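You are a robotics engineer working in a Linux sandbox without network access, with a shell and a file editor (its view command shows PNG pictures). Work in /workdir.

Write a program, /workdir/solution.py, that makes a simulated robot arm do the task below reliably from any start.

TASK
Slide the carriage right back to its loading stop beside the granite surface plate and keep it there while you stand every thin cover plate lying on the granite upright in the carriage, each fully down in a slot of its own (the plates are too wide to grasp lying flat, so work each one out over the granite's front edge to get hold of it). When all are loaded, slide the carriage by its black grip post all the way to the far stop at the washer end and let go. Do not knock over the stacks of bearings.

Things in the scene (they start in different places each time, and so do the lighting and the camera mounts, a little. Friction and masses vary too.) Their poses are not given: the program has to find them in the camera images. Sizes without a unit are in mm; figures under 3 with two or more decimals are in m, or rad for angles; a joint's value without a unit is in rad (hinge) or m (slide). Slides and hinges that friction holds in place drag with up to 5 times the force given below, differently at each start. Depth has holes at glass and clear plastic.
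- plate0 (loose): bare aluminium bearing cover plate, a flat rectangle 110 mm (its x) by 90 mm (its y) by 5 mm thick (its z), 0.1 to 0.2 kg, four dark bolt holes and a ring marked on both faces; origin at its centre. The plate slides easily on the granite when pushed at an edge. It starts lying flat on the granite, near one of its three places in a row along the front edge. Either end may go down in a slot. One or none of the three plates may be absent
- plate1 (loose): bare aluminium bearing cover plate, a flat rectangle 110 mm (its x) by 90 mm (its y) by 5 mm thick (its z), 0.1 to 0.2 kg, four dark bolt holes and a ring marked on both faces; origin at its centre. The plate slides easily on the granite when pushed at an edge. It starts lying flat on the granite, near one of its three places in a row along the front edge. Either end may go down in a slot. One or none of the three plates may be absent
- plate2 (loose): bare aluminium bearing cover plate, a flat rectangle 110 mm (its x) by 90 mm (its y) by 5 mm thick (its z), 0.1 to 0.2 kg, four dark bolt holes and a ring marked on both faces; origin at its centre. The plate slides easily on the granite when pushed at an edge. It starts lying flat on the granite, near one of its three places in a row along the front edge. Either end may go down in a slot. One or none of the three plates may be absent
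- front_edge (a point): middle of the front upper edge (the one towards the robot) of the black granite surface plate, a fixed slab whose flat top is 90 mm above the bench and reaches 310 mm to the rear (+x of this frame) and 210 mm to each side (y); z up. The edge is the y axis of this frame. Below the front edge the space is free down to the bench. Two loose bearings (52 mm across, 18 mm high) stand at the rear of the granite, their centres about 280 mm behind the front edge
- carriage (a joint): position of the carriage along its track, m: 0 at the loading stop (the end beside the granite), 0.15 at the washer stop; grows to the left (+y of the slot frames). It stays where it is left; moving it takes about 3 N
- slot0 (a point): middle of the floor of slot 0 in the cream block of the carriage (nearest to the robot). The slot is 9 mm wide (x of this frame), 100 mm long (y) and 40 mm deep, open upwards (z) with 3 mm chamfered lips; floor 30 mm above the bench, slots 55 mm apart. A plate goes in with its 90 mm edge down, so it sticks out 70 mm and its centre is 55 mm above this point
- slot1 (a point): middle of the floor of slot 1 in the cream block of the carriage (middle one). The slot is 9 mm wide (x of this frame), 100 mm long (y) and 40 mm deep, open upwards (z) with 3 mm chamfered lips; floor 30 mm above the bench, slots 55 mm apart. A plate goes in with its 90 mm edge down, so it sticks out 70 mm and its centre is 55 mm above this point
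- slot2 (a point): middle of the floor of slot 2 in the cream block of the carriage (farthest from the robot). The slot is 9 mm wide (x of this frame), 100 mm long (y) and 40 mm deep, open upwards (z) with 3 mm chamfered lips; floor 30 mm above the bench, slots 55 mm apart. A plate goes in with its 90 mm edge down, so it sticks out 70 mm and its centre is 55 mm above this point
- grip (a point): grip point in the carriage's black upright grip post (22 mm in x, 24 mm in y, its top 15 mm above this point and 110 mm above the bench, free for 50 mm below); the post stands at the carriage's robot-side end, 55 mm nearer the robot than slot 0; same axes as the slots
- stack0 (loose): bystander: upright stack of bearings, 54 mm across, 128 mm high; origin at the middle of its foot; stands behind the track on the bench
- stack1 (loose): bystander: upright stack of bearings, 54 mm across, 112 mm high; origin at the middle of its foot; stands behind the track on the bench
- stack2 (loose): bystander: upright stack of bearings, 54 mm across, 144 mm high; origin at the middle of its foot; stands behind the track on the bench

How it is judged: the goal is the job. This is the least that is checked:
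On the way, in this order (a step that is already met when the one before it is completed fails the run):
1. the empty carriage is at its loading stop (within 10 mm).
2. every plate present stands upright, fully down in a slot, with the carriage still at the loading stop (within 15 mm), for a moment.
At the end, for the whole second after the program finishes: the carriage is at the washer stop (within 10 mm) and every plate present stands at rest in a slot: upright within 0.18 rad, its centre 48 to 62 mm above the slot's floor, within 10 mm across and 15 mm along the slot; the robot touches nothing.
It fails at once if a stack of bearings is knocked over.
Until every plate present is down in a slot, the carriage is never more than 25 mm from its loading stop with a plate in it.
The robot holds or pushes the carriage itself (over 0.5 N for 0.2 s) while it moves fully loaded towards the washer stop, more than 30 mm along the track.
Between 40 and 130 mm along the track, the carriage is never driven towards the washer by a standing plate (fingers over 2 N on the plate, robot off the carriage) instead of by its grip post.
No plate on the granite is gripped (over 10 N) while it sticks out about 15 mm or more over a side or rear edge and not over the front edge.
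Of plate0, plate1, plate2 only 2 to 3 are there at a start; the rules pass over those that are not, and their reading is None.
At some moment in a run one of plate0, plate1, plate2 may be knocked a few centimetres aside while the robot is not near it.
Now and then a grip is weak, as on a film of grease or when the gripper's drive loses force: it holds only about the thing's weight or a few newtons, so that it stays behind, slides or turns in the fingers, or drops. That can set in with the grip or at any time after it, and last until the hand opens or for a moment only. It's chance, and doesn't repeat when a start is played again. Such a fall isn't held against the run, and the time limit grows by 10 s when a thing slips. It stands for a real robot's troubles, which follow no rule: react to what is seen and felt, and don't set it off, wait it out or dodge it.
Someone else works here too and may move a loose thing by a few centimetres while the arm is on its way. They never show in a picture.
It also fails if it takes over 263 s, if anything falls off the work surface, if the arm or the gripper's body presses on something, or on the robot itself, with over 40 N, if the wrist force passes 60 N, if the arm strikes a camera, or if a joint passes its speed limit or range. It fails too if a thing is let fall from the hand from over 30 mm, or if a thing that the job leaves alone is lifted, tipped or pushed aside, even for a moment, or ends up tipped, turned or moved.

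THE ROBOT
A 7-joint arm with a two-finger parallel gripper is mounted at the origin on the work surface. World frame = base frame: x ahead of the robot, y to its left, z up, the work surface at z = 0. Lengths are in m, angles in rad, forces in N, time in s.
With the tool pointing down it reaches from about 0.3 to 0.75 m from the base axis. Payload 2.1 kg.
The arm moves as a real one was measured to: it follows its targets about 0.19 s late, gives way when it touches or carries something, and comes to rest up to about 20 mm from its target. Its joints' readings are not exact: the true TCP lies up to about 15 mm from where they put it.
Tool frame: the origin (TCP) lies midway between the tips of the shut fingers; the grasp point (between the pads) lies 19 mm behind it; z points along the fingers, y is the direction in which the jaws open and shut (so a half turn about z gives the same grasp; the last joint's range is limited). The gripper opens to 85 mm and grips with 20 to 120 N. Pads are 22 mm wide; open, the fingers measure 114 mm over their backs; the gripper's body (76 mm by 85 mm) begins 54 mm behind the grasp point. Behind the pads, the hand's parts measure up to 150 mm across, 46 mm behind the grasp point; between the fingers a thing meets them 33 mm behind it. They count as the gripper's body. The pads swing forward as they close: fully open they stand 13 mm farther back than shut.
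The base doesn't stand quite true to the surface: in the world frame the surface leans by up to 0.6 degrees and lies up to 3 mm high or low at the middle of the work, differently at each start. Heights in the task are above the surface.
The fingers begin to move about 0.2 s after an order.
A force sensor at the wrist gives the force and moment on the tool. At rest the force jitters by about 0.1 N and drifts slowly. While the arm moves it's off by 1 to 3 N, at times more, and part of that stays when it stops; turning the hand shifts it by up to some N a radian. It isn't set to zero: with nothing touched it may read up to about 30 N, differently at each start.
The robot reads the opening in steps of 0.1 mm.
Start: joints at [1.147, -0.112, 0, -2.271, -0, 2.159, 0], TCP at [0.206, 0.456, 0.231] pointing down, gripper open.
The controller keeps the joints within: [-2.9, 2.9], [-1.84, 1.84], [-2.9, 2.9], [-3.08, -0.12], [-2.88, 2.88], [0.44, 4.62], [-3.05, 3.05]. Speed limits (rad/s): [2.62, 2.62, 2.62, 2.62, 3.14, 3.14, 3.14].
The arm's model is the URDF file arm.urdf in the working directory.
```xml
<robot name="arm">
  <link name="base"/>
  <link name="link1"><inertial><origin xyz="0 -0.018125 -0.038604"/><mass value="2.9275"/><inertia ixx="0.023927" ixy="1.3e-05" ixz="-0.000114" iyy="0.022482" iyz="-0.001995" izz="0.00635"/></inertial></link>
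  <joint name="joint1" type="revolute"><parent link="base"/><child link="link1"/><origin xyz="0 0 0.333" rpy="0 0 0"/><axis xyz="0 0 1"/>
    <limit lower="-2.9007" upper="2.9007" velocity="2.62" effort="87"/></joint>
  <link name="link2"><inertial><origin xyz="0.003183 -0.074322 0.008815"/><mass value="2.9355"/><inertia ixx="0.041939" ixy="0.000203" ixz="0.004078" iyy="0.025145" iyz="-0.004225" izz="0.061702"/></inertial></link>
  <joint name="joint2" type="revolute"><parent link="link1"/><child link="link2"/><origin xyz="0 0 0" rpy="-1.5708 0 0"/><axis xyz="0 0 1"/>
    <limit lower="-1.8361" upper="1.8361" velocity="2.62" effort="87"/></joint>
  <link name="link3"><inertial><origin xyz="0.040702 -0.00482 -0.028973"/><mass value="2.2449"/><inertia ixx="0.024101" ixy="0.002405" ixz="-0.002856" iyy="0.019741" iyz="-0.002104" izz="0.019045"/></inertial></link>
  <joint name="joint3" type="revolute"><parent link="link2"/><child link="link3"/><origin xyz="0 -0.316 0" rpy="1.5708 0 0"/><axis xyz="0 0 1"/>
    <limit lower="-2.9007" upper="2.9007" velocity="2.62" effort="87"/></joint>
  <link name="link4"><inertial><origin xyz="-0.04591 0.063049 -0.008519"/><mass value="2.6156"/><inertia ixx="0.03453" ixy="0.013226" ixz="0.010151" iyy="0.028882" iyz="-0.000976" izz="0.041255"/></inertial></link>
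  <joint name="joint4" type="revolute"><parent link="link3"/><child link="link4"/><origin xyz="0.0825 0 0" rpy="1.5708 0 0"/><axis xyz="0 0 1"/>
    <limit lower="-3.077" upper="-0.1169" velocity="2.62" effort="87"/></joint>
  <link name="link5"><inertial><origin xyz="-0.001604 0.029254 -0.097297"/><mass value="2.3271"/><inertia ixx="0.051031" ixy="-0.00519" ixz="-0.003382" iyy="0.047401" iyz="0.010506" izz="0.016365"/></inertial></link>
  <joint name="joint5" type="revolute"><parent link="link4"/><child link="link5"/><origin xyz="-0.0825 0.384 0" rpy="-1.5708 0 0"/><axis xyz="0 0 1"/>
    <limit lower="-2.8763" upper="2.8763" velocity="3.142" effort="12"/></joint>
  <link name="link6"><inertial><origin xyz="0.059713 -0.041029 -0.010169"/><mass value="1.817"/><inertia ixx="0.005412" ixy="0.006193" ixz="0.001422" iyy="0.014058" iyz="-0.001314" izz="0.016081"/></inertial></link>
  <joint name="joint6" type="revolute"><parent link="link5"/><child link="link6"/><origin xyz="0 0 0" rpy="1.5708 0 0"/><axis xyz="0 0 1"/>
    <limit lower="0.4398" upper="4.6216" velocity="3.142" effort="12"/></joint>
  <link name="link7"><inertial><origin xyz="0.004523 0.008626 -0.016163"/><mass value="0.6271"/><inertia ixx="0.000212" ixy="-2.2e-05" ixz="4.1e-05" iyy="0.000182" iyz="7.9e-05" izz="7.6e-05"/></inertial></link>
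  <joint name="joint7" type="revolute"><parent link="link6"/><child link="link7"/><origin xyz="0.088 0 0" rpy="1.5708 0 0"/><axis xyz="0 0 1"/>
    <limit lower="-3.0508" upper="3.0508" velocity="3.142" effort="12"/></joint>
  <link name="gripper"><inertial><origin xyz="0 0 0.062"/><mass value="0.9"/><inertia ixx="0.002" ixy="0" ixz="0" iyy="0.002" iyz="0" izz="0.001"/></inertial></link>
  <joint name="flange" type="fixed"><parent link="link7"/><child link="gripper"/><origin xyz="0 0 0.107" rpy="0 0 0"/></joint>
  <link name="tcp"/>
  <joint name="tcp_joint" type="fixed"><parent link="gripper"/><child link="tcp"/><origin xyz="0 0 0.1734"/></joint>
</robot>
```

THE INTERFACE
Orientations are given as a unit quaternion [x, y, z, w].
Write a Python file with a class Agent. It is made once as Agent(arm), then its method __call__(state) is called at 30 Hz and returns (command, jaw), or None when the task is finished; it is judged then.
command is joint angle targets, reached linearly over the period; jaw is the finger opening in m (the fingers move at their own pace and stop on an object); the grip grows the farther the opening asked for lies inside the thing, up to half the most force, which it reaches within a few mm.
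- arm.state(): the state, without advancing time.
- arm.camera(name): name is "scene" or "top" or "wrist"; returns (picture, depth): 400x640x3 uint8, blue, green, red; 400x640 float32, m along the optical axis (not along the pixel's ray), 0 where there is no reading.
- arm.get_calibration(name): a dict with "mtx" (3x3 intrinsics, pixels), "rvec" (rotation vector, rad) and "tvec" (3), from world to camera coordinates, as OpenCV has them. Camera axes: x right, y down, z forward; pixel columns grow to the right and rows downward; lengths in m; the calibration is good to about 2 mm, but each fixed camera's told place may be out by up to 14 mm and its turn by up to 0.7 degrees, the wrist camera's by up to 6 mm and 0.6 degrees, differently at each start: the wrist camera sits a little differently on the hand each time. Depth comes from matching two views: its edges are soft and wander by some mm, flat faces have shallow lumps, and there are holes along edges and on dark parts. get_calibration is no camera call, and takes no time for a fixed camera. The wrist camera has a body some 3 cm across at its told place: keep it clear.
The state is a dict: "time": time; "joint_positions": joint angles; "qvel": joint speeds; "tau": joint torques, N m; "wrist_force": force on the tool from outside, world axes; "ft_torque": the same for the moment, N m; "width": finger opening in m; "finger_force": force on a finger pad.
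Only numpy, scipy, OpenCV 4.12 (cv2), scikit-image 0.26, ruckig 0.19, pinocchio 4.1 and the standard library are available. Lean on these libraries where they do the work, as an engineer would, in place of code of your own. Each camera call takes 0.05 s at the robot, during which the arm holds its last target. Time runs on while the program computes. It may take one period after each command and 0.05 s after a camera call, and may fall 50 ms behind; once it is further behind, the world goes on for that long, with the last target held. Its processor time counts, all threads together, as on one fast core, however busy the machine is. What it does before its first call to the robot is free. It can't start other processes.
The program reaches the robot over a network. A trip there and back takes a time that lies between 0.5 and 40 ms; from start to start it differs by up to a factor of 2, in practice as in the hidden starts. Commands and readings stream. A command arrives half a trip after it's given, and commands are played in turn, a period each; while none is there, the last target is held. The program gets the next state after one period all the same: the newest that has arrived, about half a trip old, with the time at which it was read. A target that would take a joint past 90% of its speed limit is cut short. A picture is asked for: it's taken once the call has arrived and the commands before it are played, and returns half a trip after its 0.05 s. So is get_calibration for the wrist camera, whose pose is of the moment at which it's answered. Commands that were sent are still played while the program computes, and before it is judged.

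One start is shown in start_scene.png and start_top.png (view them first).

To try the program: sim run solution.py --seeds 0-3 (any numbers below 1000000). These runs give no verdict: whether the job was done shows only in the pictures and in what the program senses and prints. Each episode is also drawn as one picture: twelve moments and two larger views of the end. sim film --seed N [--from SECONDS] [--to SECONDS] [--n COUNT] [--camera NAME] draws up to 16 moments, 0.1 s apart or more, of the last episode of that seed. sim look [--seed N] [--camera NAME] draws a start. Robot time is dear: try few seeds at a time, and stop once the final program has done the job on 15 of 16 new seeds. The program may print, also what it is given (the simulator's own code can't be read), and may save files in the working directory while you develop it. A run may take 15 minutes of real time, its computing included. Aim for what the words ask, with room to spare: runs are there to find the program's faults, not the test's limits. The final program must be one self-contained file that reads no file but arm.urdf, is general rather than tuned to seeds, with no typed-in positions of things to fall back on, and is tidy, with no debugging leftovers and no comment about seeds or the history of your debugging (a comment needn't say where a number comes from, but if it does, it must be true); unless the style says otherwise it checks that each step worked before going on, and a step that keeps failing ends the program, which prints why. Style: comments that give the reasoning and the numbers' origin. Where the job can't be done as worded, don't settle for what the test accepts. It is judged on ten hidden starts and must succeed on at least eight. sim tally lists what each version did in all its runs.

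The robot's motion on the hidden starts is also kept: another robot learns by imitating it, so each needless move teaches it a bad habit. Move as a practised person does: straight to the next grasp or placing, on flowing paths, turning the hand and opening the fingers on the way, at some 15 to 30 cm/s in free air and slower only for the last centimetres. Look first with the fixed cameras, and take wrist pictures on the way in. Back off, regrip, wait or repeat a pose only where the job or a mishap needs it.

View /workdir/start_scene.png

View /workdir/start_top.png

```bash
cd /workdir; ls -la; sim --help; sim run --help; sim look --help; sim film --help; nproc; python --version
```

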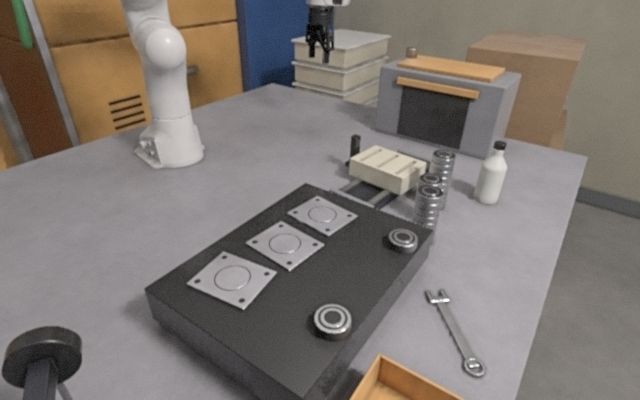

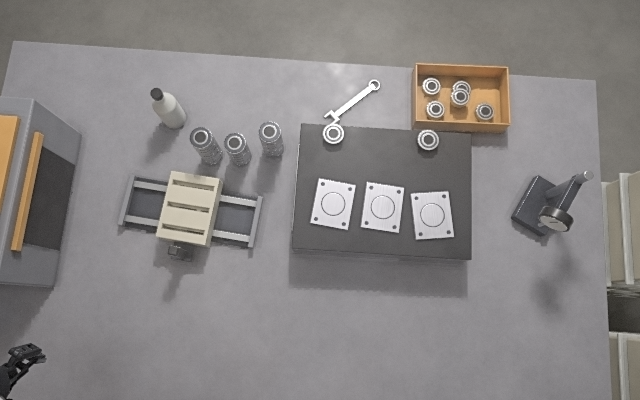

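```text
total 648
drwxr-xr-x  3 agent agent   4096 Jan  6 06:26 .
drwxr-xr-x 23 root  root    4096 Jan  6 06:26 ..
-rw-r--r--  1 agent agent   3548 Jan  1  1970 arm.urdf
drwxr-xr-x  2 agent agent   4096 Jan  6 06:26 pics
-rw-r--r--  1 agent agent 337836 Jan  1  1970 start_scene.png
-rw-r--r--  1 agent agent 306949 Jan  1  1970 start_top.png
usage: sim [-h] {run,look,film,tally} ...

positional arguments:
  {run,look,film,tally}

options:
  -h, --help            show this help message and exit
usage: sim run [-h] [--seeds SEEDS] [--film] program

positional arguments:
  program

options:
  -h, --help     show this help message and exit
  --seeds SEEDS
  --film
usage: sim look [-h] [--seed SEED] [--camera CAMERA]

options:
  -h, --help       show this help message and exit
  --seed SEED
  --camera CAMERA
usage: sim film [-h] [--seed SEED] [--from START] [--to STOP] [--n N]
                [--camera CAMERA]

options:
  -h, --help       show this help message and exit
  --seed SEED
  --from START
  --to STOP
  --n N
  --camera CAMERA
4
Python 3.13.15
```

```bash
cd /workdir; mkdir -p dev data; cat > dev/cap.py <<'E'
import numpy as np, pickle, time, os
class Agent:
    def __init__(s, arm):
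        s.arm=arm
    def __call__(s, st):
        d={'st':st}
        for n in ('top','scene','wrist'):
            d[n]=s.arm.camera(n); d[n+'_cal']=s.arm.get_calibration(n)
        d['top2']=s.arm.camera('top')
        k=len(os.listdir('data'))
        pickle.dump(d,open(f'data/cap{k}_{int(abs(d["top_cal"]["tvec"][0])*1e5)}.pkl','wb'))
        print(st, {n:d[n+'_cal'] for n in ('top','scene','wrist')}, s.arm.state()['time'])
        return None
E
time sim run dev/cap.py --seeds 0-5; ls data pics
```

```text
seed 0: ran (1.58 s)
  peaks (forces smoothed over 0.04 s; joint_speed as a share of its limit): {'wrist_N': 0.07, 'joint_speed': 0.0}
  printed:
    {'time': 0.0, 'joint_positions': array([ 1.14699690e+00, -1.09409439e-01,  6.63286817e-06, -2.27021962e+00,
           -1.24018210e-07,  2.15930165e+00,  5.79913838e-06]), 'qvel': array([-0.00106303, -0.00073447, -0.00073556, -0.00042867,  0.00056466,
            0.00125914,  0.00112181]), 'tau': array([-7.30071198e-02, -2.72011282e+01, -1.88606612e-01,  2.28578281e+01,
            6.59551579e-01,  2.39540246e+00, -2.39898400e-02]), 'wrist_force': array([ 2.98257555,  5.56919862, -9.31798961]), 'ft_torque': array([ 0.13080831, -0.18042224, -0.06878171]), 'finger_force': 0.0, 'width': 0.085386} {'top': {'mtx': array([[490.6872615 ,   0.        , 316.36231912],
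           [  0.        , 490.6872615 , 200.37386763],
           [  0.        ,   0.        ,   1.        ]]), 'rvec': array([ 2.07229264, -2.1385141 ,  0.22189419]), 'tvec': array([-0.05897809,  0.62218993,  1.09740082])}, 'scene': {'mtx': array([[391.44139293,   0.        , 320.62035092],
           [  0.        , 391.44139293, 201.21192866],
           [  0.        ,   0.        ,   1.        ]]), 'rvec': array([ 2.09263874,  0.60962266, -0.32031389]), 'tvec': array([-0.47148775, -0.138229  ,  1.16554604])}, 'wrist': {'mtx': array([[279.65075414,   0.        , 320.74028121],
           [  0.        , 279.65075414, 203.49648741],
           [  0.        ,   0.        ,   1.        ]]), 'rvec': array([-0.64247958, -2.98923673, -0.41010181]), 'tvec': array([-0.00896397, -0.51540755,  0.24392078])}} 0.275
seed 1: ran (1.61 s)
  peaks (forces smoothed over 0.04 s; joint_speed as a share of its limit): {'wrist_N': 0.05, 'joint_speed': 0.0}
  printed:
    {'time': 0.0, 'joint_positions': array([ 1.14700511e+00, -1.09390196e-01,  1.71286033e-05, -2.27021838e+00,
            9.34238164e-07,  2.15931191e+00, -1.68877844e-06]), 'qvel': array([-7.97577330e-04, -7.54884954e-05,  1.03252150e-03,  6.68136622e-04,
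            4.43309602e-04,  4.91164690e-04,  6.18025276e-04]), 'tau': array([-2.13323200e-01, -2.69636803e+01, -3.40781280e-01,  2.29490568e+01,
            6.70296062e-01,  2.41808657e+00, -2.41700500e-02]), 'wrist_force': array([ 0.78422699, -5.42571849, -2.40591127]), 'ft_torque': array([-0.05492701,  0.00960219, -0.0647689 ]), 'finger_force': 0.0, 'width': 0.085386} {'top': {'mtx': array([[490.6872615 ,   0.        , 316.36231912],
           [  0.        , 490.6872615 , 200.37386763],
           [  0.        ,   0.        ,   1.        ]]), 'rvec': array([ 2.06012008, -2.14572545,  0.21707149]), 'tvec': array([-0.02845205,  0.60811605,  1.11473559])}, 'scene': {'mtx': array([[391.44139293,   0.        , 320.62035092],
           [  0.        , 391.44139293, 201.21192866],
           [  0.        ,   0.        ,   1.        ]]), 'rvec': array([ 2.04789489,  0.58458972, -0.32623017]), 'tvec': array([-0.48268911, -0.12878835,  1.15786697])}, 'wrist': {'mtx': array([[279.65075414,   0.        , 320.74028121],
           [  0.        , 279.65075414, 203.49648741],
           [  0.        ,   0.        ,   1.        ]]), 'rvec': array([-0.64244975, -2.98924844, -0.41008707]), 'tvec': array([-0.00896646, -0.51540705,  0.24392477])}} 0.3
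seed 2: ran (1.63 s)
  peaks (forces smoothed over 0.04 s; joint_speed as a share of its limit): {'wrist_N': 0.05, 'joint_speed': 0.0}
  printed:
    {'time': 0.0, 'joint_positions': array([ 1.14700577e+00, -1.09409248e-01,  3.15474269e-06, -2.27022070e+00,
           -3.10328376e-06,  2.15931442e+00,  9.53850034e-07]), 'qvel': array([ 5.63795094e-04,  7.07238047e-04,  7.77973450e-04, -2.53507239e-04,
            8.22828576e-04, -5.83816411e-05,  3.85248155e-04]), 'tau': array([ -0.03905509, -27.25249332,  -0.16043337,  22.83899504,
             0.66158723,   2.39162031,  -0.03406365]), 'wrist_force': array([-0.22445953, -1.97180294, -8.02743436]), 'ft_torque': array([ 0.07746601,  0.11334292, -0.03202954]), 'finger_force': 0.0, 'width': 0.085386} {'top': {'mtx': array([[490.6872615 ,   0.        , 316.36231912],
           [  0.        , 490.6872615 , 200.37386763],
           [  0.        ,   0.        ,   1.        ]]), 'rvec': array([ 1.99383925, -2.2097059 ,  0.24254464]), 'tvec': array([-0.01034363,  0.62893611,  1.11772651])}, 'scene': {'mtx': array([[391.44139293,   0.        , 320.62035092],
           [  0.        , 391.44139293, 201.21192866],
           [  0.        ,   0.        ,   1.        ]]), 'rvec': array([ 2.09332685,  0.61504907, -0.34511753]), 'tvec': array([-0.4690564 , -0.15486065,  1.15956337])}, 'wrist': {'mtx': array([[279.65075414,   0.        , 320.74028121],
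           [  0.        , 279.65075414, 203.49648741],
           [  0.        ,   0.        ,   1.        ]]), 'rvec': array([-0.64247994, -2.9892357 , -0.41010534]), 'tvec': array([-0.00896452, -0.51541282,  0.24392575])}} 0.325
seed 3: ran (1.6 s)
  peaks (forces smoothed over 0.04 s; joint_speed as a share of its limit): {'wrist_N': 0.03, 'joint_speed': 0.0}
  printed:
    {'time': 0.0, 'joint_positions': array([ 1.14700186e+00, -1.09409363e-01, -5.64446076e-07, -2.27022117e+00,
            5.85453489e-06,  2.15930897e+00,  2.03891424e-06]), 'qvel': array([ 7.29429484e-05,  6.50625215e-04, -2.80609832e-04, -8.70200065e-05,
           -5.59179440e-05, -6.94561493e-04, -4.17935474e-04]), 'tau': array([ 2.14828063e-01, -2.72391303e+01,  1.11389520e-01,  2.28338709e+01,
            6.64539042e-01,  2.39723075e+00, -2.23862042e-02]), 'wrist_force': array([2.66409352, 0.07153382, 0.4094371 ]), 'ft_torque': array([ 0.00011134, -0.04126322, -0.02448341]), 'finger_force': 0.0, 'width': 0.085386} {'top': {'mtx': array([[490.6872615 ,   0.        , 316.36231912],
           [  0.        , 490.6872615 , 200.37386763],
           [  0.        ,   0.        ,   1.        ]]), 'rvec': array([ 2.13817855, -2.08968607,  0.20388381]), 'tvec': array([-0.07027554,  0.59547514,  1.13011997])}, 'scene': {'mtx': array([[391.44139293,   0.        , 320.62035092],
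           [  0.        , 391.44139293, 201.21192866],
           [  0.        ,   0.        ,   1.        ]]), 'rvec': array([ 2.09857825,  0.62887786, -0.32410073]), 'tvec': array([-0.46853218, -0.17536252,  1.16342705])}, 'wrist': {'mtx': array([[279.65075414,   0.        , 320.74028121],
           [  0.        , 279.65075414, 203.49648741],
           [  0.        ,   0.        ,   1.        ]]), 'rvec': array([-0.64248016, -2.98923583, -0.4101042 ]), 'tvec': array([-0.00896359, -0.51541051,  0.24392335])}} 0.2917
seed 4: ran (1.63 s)
  peaks (forces smoothed over 0.04 s; joint_speed as a share of its limit): {'wrist_N': 0.05, 'joint_speed': 0.0}
  printed:
    {'time': 0.0, 'joint_positions': array([ 1.14700215e+00, -1.09390151e-01,  1.19618621e-05, -2.27021294e+00,
            1.82996747e-06,  2.15930954e+00, -6.02570962e-06]), 'qvel': array([-0.00031236, -0.00067753, -0.00054649, -0.00010112,  0.00024222,
           -0.00013164, -0.00047066]), 'tau': array([ -0.13772226, -26.97738735,  -0.27276458,  22.9412437 ,
             0.66095865,   2.4276023 ,  -0.03667592]), 'wrist_force': array([-6.7236018 , -0.63716619, -1.99078286]), 'ft_torque': array([ 0.0175463 ,  0.19731852, -0.06425471]), 'finger_force': 0.0, 'width': 0.085386} {'top': {'mtx': array([[490.6872615 ,   0.        , 316.36231912],
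           [  0.        , 490.6872615 , 200.37386763],
           [  0.        ,   0.        ,   1.        ]]), 'rvec': array([ 2.18626816, -2.01807166,  0.22553109]), 'tvec': array([-0.10482617,  0.60317705,  1.11616669])}, 'scene': {'mtx': array([[391.44139293,   0.        , 320.62035092],
           [  0.        , 391.44139293, 201.21192866],
           [  0.        ,   0.        ,   1.        ]]), 'rvec': array([ 2.06615379,  0.6235527 , -0.37000039]), 'tvec': array([-0.45470291, -0.10983528,  1.1715601 ])}, 'wrist': {'mtx': array([[279.65075414,   0.        , 320.74028121],
           [  0.        , 279.65075414, 203.49648741],
           [  0.        ,   0.        ,   1.        ]]), 'rvec': array([-0.64246546, -2.98924469, -0.41008575]), 'tvec': array([-0.00896899, -0.51540546,  0.24392589])}} 0.325
seed 5: ran (1.59 s)
  peaks (forces smoothed over 0.04 s; joint_speed as a share of its limit): {'wrist_N': 0.05, 'joint_speed': 0.0}
  printed:
    {'time': 0.0, 'joint_positions': array([ 1.14700237e+00, -1.09414076e-01,  5.49367195e-06, -2.27022663e+00,
            2.39550530e-06,  2.15930452e+00, -7.12083277e-06]), 'qvel': array([-0.00046689, -0.00097091,  0.00041737,  0.00022582,  0.0005408 ,
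           -0.00111431, -0.00066399]), 'tau': array([-9.75151235e-02, -2.72800989e+01, -2.22263289e-01,  2.28190695e+01,
            6.54242648e-01,  2.38787646e+00, -1.99239349e-02]), 'wrist_force': array([ 1.20647829, -6.52577249, -1.30055274]), 'ft_torque': array([-0.3839479 , -0.12358731,  0.28566159]), 'finger_force': 0.0, 'width': 0.085386} {'top': {'mtx': array([[490.6872615 ,   0.        , 316.36231912],
           [  0.        , 490.6872615 , 200.37386763],
           [  0.        ,   0.        ,   1.        ]]), 'rvec': array([ 1.98896135, -2.22255018,  0.22609817]), 'tvec': array([-0.00796741,  0.60950914,  1.10175968])}, 'scene': {'mtx': array([[391.44139293,   0.        , 320.62035092],
           [  0.        , 391.44139293, 201.21192866],
           [  0.        ,   0.        ,   1.        ]]), 'rvec': array([ 2.06967717,  0.60568718, -0.30785138]), 'tvec': array([-0.48789942, -0.14382484,  1.16088944])}, 'wrist': {'mtx': array([[279.65075414,   0.        , 320.74028121],
           [  0.        , 279.65075414, 203.49648741],
           [  0.        ,   0.        ,   1.        ]]), 'rvec': array([-0.64247329, -2.98923647, -0.41010731]), 'tvec': array([-0.00896199, -0.51541281,  0.24392308])}} 0.2833
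6 run
data:
cap0_5897.pkl
cap1_1034.pkl
cap2_7027.pkl
cap3_2845.pkl
cap4_796.pkl
cap5_10482.pkl

pics:

real	0m7.629s
user	0m0.027s
sys	0m0.004s
```

```bash
cd /workdir; cat > dev/v.py <<'E'
import numpy as np, pickle, glob, cv2
np.set_printoptions(precision=4,suppress=True)
def cloud(dep,cal):
    K=cal['mtx'];R=cv2.Rodrigues(np.array(cal['rvec']))[0];t=np.array(cal['tvec']).ravel()
    v,u=np.mgrid[:400,:640]
    P=np.dstack([(u-K[0,2])/K[0,0]*dep,(v-K[1,2])/K[1,1]*dep,dep])
    return (P-t)@R
if __name__=='__main__':
  rows=[];r2=[]
  for f in sorted(glob.glob('data/cap*.pkl')):
    d=pickle.load(open(f,'rb'))
    im,dep=d['top'];W=cloud(dep,d['top_cal'])
    h=cv2.applyColorMap(np.clip((W[...,2]+.02)/.18*255,0,255).astype('u1'),cv2.COLORMAP_TURBO);h[dep==0]=0
    rows.append(np.hstack([im,h,d['scene'][0]]))
    for n in ('top','scene','wrist'):
        c=d[n+'_cal'];R=cv2.Rodrigues(c['rvec'])[0];print(n,-R.T@c['tvec'],R[2],end=' | ')
    print()
  cv2.imwrite('pics/a.png',np.vstack(rows[:3]));cv2.imwrite('pics/b.png',np.vstack(rows[3:]))
  im,dep=d['wrist']
  h=cv2.applyColorMap(np.clip(dep/.5*255,0,255).astype('u1'),cv2.COLORMAP_TURBO);h[dep==0]=0
  cv2.imwrite('pics/c.png',np.hstack([im,h]))
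  import pinocchio as pin
  m=pin.buildModelFromUrdf('arm.urdf');D=m.createData();pin.framesForwardKinematics(m,D,d['st']['joint_positions']);T=D.oMf[m.getFrameId('tcp')].homogeneous
  print(T);c=d['wrist_cal'];C=np.eye(4);C[:3,:3]=cv2.Rodrigues(c['rvec'])[0];C[:3,3]=c['tvec']
  print(np.linalg.inv(T)@np.linalg.inv(C))
E
python dev/v.py
```

View /workdir/pics/a.png

View /workdir/pics/b.png

View /workdir/pics/c.png

```text
top [ 0.3716 -0.0805  1.2043] [ 0.2134  0.0017 -0.977 ] | scene [ 0.9561 -0.6309  0.5365] [-0.443   0.7023 -0.5573] | wrist [0.1689 0.3963 0.3737] [ 0.1103  0.2456 -0.9631] | 
top [ 0.3602 -0.0556  1.2297] [ 0.2224 -0.0161 -0.9748] | scene [ 0.9718 -0.6189  0.511 ] [-0.4599  0.6917 -0.5568] | wrist [0.1689 0.3963 0.3737] [ 0.1103  0.2456 -0.9631] | 
top [ 0.3623 -0.0669  1.2251] [ 0.1973  0.0086 -0.9803] | scene [ 0.9694 -0.6304  0.5164] [-0.449   0.6914 -0.566 ] | wrist [0.1689 0.3963 0.3737] [ 0.1103  0.2456 -0.9631] | 
top [ 0.354  -0.0595  1.2183] [ 0.2139  0.0054 -0.9768] | scene [ 0.9663 -0.6467  0.4882] [-0.4496  0.7294 -0.5156] | wrist [0.1689 0.3963 0.3737] [ 0.1102  0.2456 -0.9631] | 
top [ 0.3583 -0.0613  1.2055] [ 0.2113 -0.012  -0.9773] | scene [ 0.9662 -0.6395  0.5137] [-0.4392  0.7184 -0.5395] | wrist [0.1689 0.3963 0.3737] [ 0.1103  0.2456 -0.9631] | 
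top [ 0.3538 -0.0723  1.2208] [ 0.2163  0.0135 -0.9762] | scene [ 0.9743 -0.6054  0.5249] [-0.4839  0.6925 -0.535 ] | wrist [0.1689 0.3963 0.3737] [ 0.1102  0.2456 -0.9631] | 
[[ 0.4112  0.9115 -0.0006  0.2056]
 [ 0.9115 -0.4112 -0.0014  0.4558]
 [-0.0015 -0.     -1.      0.2305]
 [ 0.      0.      0.      1.    ]]
[[-0.0004  0.9627  0.2707 -0.0696]
 [-1.     -0.0003 -0.0005 -0.009 ]
 [-0.0004 -0.2707  0.9627 -0.1431]
 [ 0.      0.      0.      1.    ]]
```

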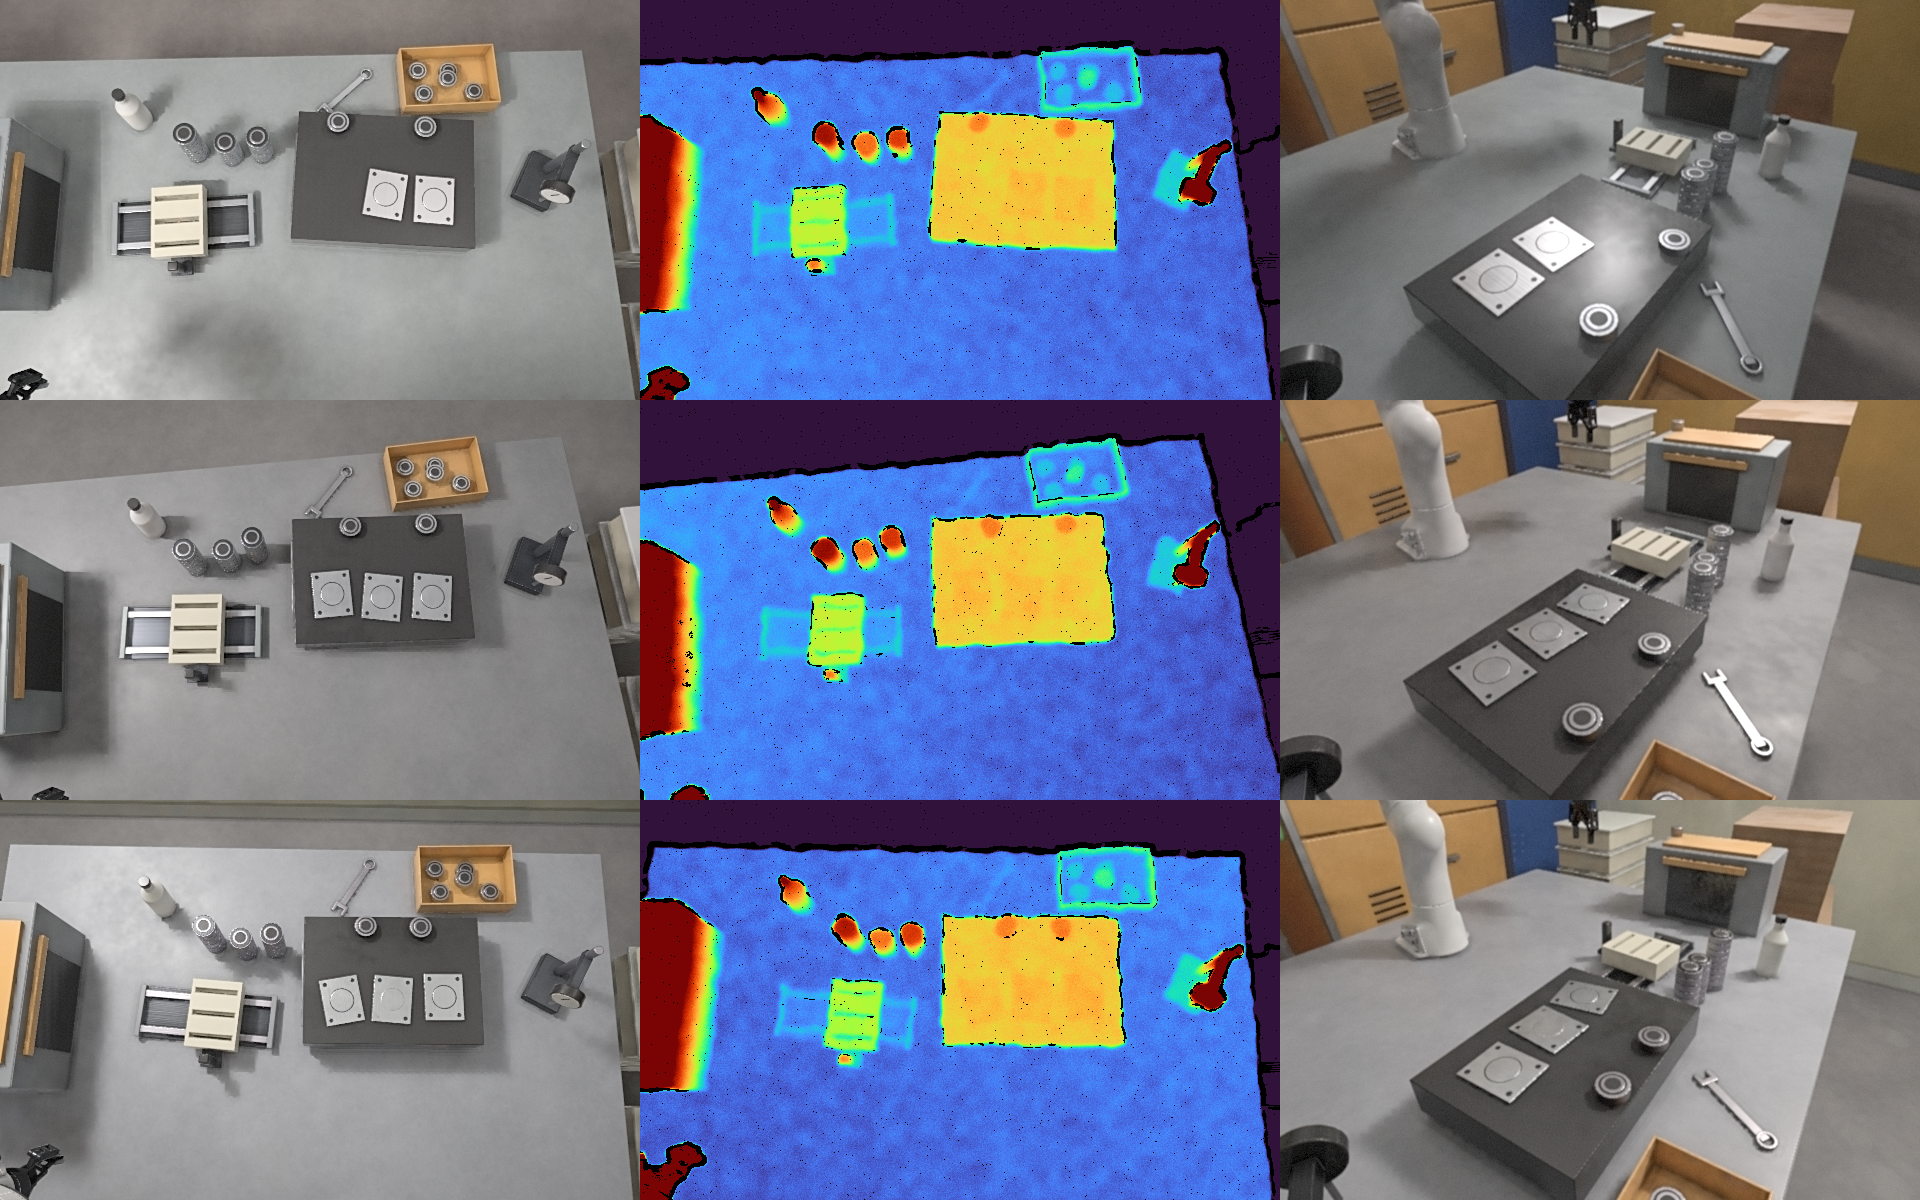

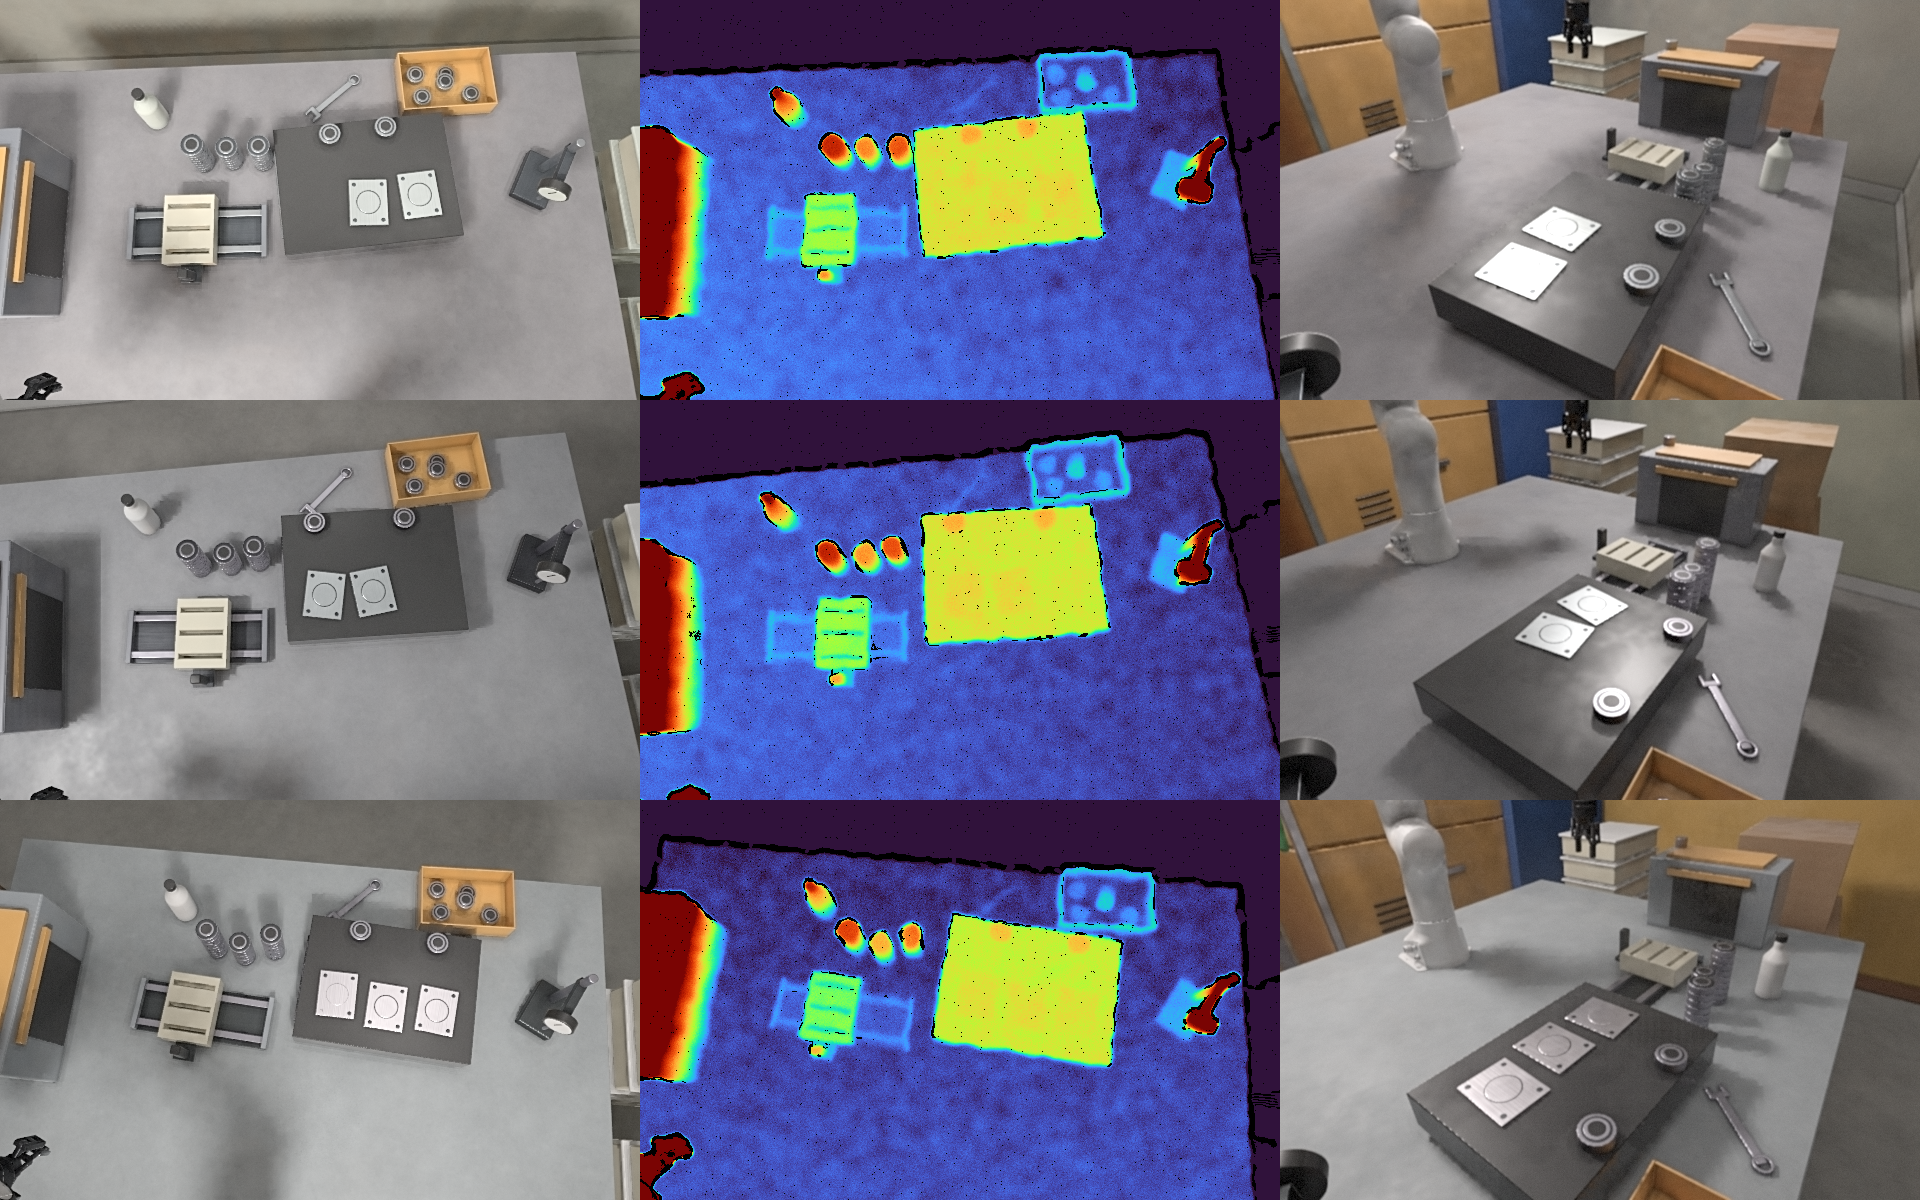

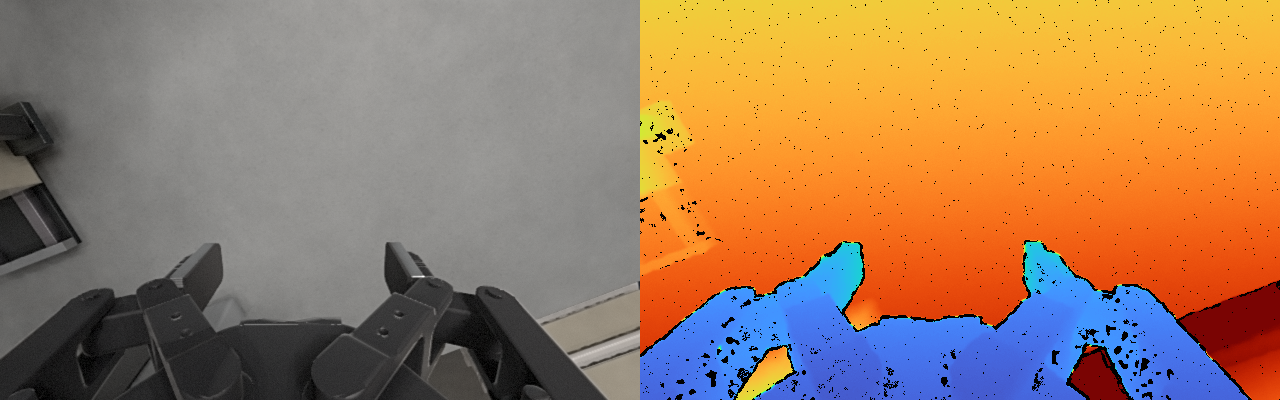

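```bash
cd /workdir; cat > dev/o.py <<'E'
from v import *
def ortho(im,cal,z,x0,x1,y0,y1,s):
    xs=np.arange(x1,x0,-s);ys=np.arange(y1,y0,-s)
    X,Y=np.meshgrid(xs,ys,indexing='ij')
    P=np.dstack([X,Y,np.full_like(X,z)])
    K=cal['mtx'];R=cv2.Rodrigues(np.array(cal['rvec']))[0];t=np.array(cal['tvec']).ravel()
    C=P@R.T+t
    return cv2.remap(im,(C[...,0]/C[...,2]*K[0,0]+K[0,2]).astype('f4'),(C[...,1]/C[...,2]*K[1,1]+K[1,2]).astype('f4'),cv2.INTER_CUBIC)
if __name__=='__main__':
  rows=[]
  for f in sorted(glob.glob('data/cap*.pkl')):
    d=pickle.load(open(f,'rb'))
    im,dep=d['top'];W=cloud(dep,d['top_cal'])
    m=(abs(W[...,2])<.02)&(dep>0)&(W[...,0]>.25)&(W[...,0]<.8)&(abs(W[...,1])<.5)
    z=np.median(W[...,2][m]);print(z, np.linalg.lstsq(np.c_[W[m][:,:2]-[.55,0],np.ones(m.sum())],W[m][:,2])[0])
    o=ortho(im,d['top_cal'],z+.08,.3,.9,-.45,.5,.001)
    for x in np.arange(.3,.9,.1): cv2.line(o,(0,int((.9-x)*1000)),(950,int((.9-x)*1000)),(0,0,255));cv2.putText(o,'%.1f'%x,(0,int((.9-x)*1000)),0,.5,(0,0,255))
    for y in np.arange(-.4,.5,.1): cv2.line(o,(int((.5-y)*1000),0),(int((.5-y)*1000),600),(0,0,255));cv2.putText(o,'%.1f'%y,(int((.5-y)*1000),12),0,.5,(0,0,255))
    rows.append(o[:600,:950])
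  cv2.imwrite('pics/a.png',np.vstack([np.hstack(rows[i:i+2]) for i in (0,2,4)]))
E
python dev/o.py
```

View /workdir/pics/a.png

```text
0.0077260217793553255 [0.0012 0.0084 0.0075]
0.006317612973786235 [0.0091 0.0092 0.0068]
0.003716947719702196 [ 0.0109 -0.0044  0.0055]
7.309002335815606e-05 [-0.0062  0.0105 -0.0005]
-0.00243973287864014 [ 0.0051  0.0097 -0.0021]
-0.006656030467023363 [-0.0029 -0.0011 -0.0062]
```

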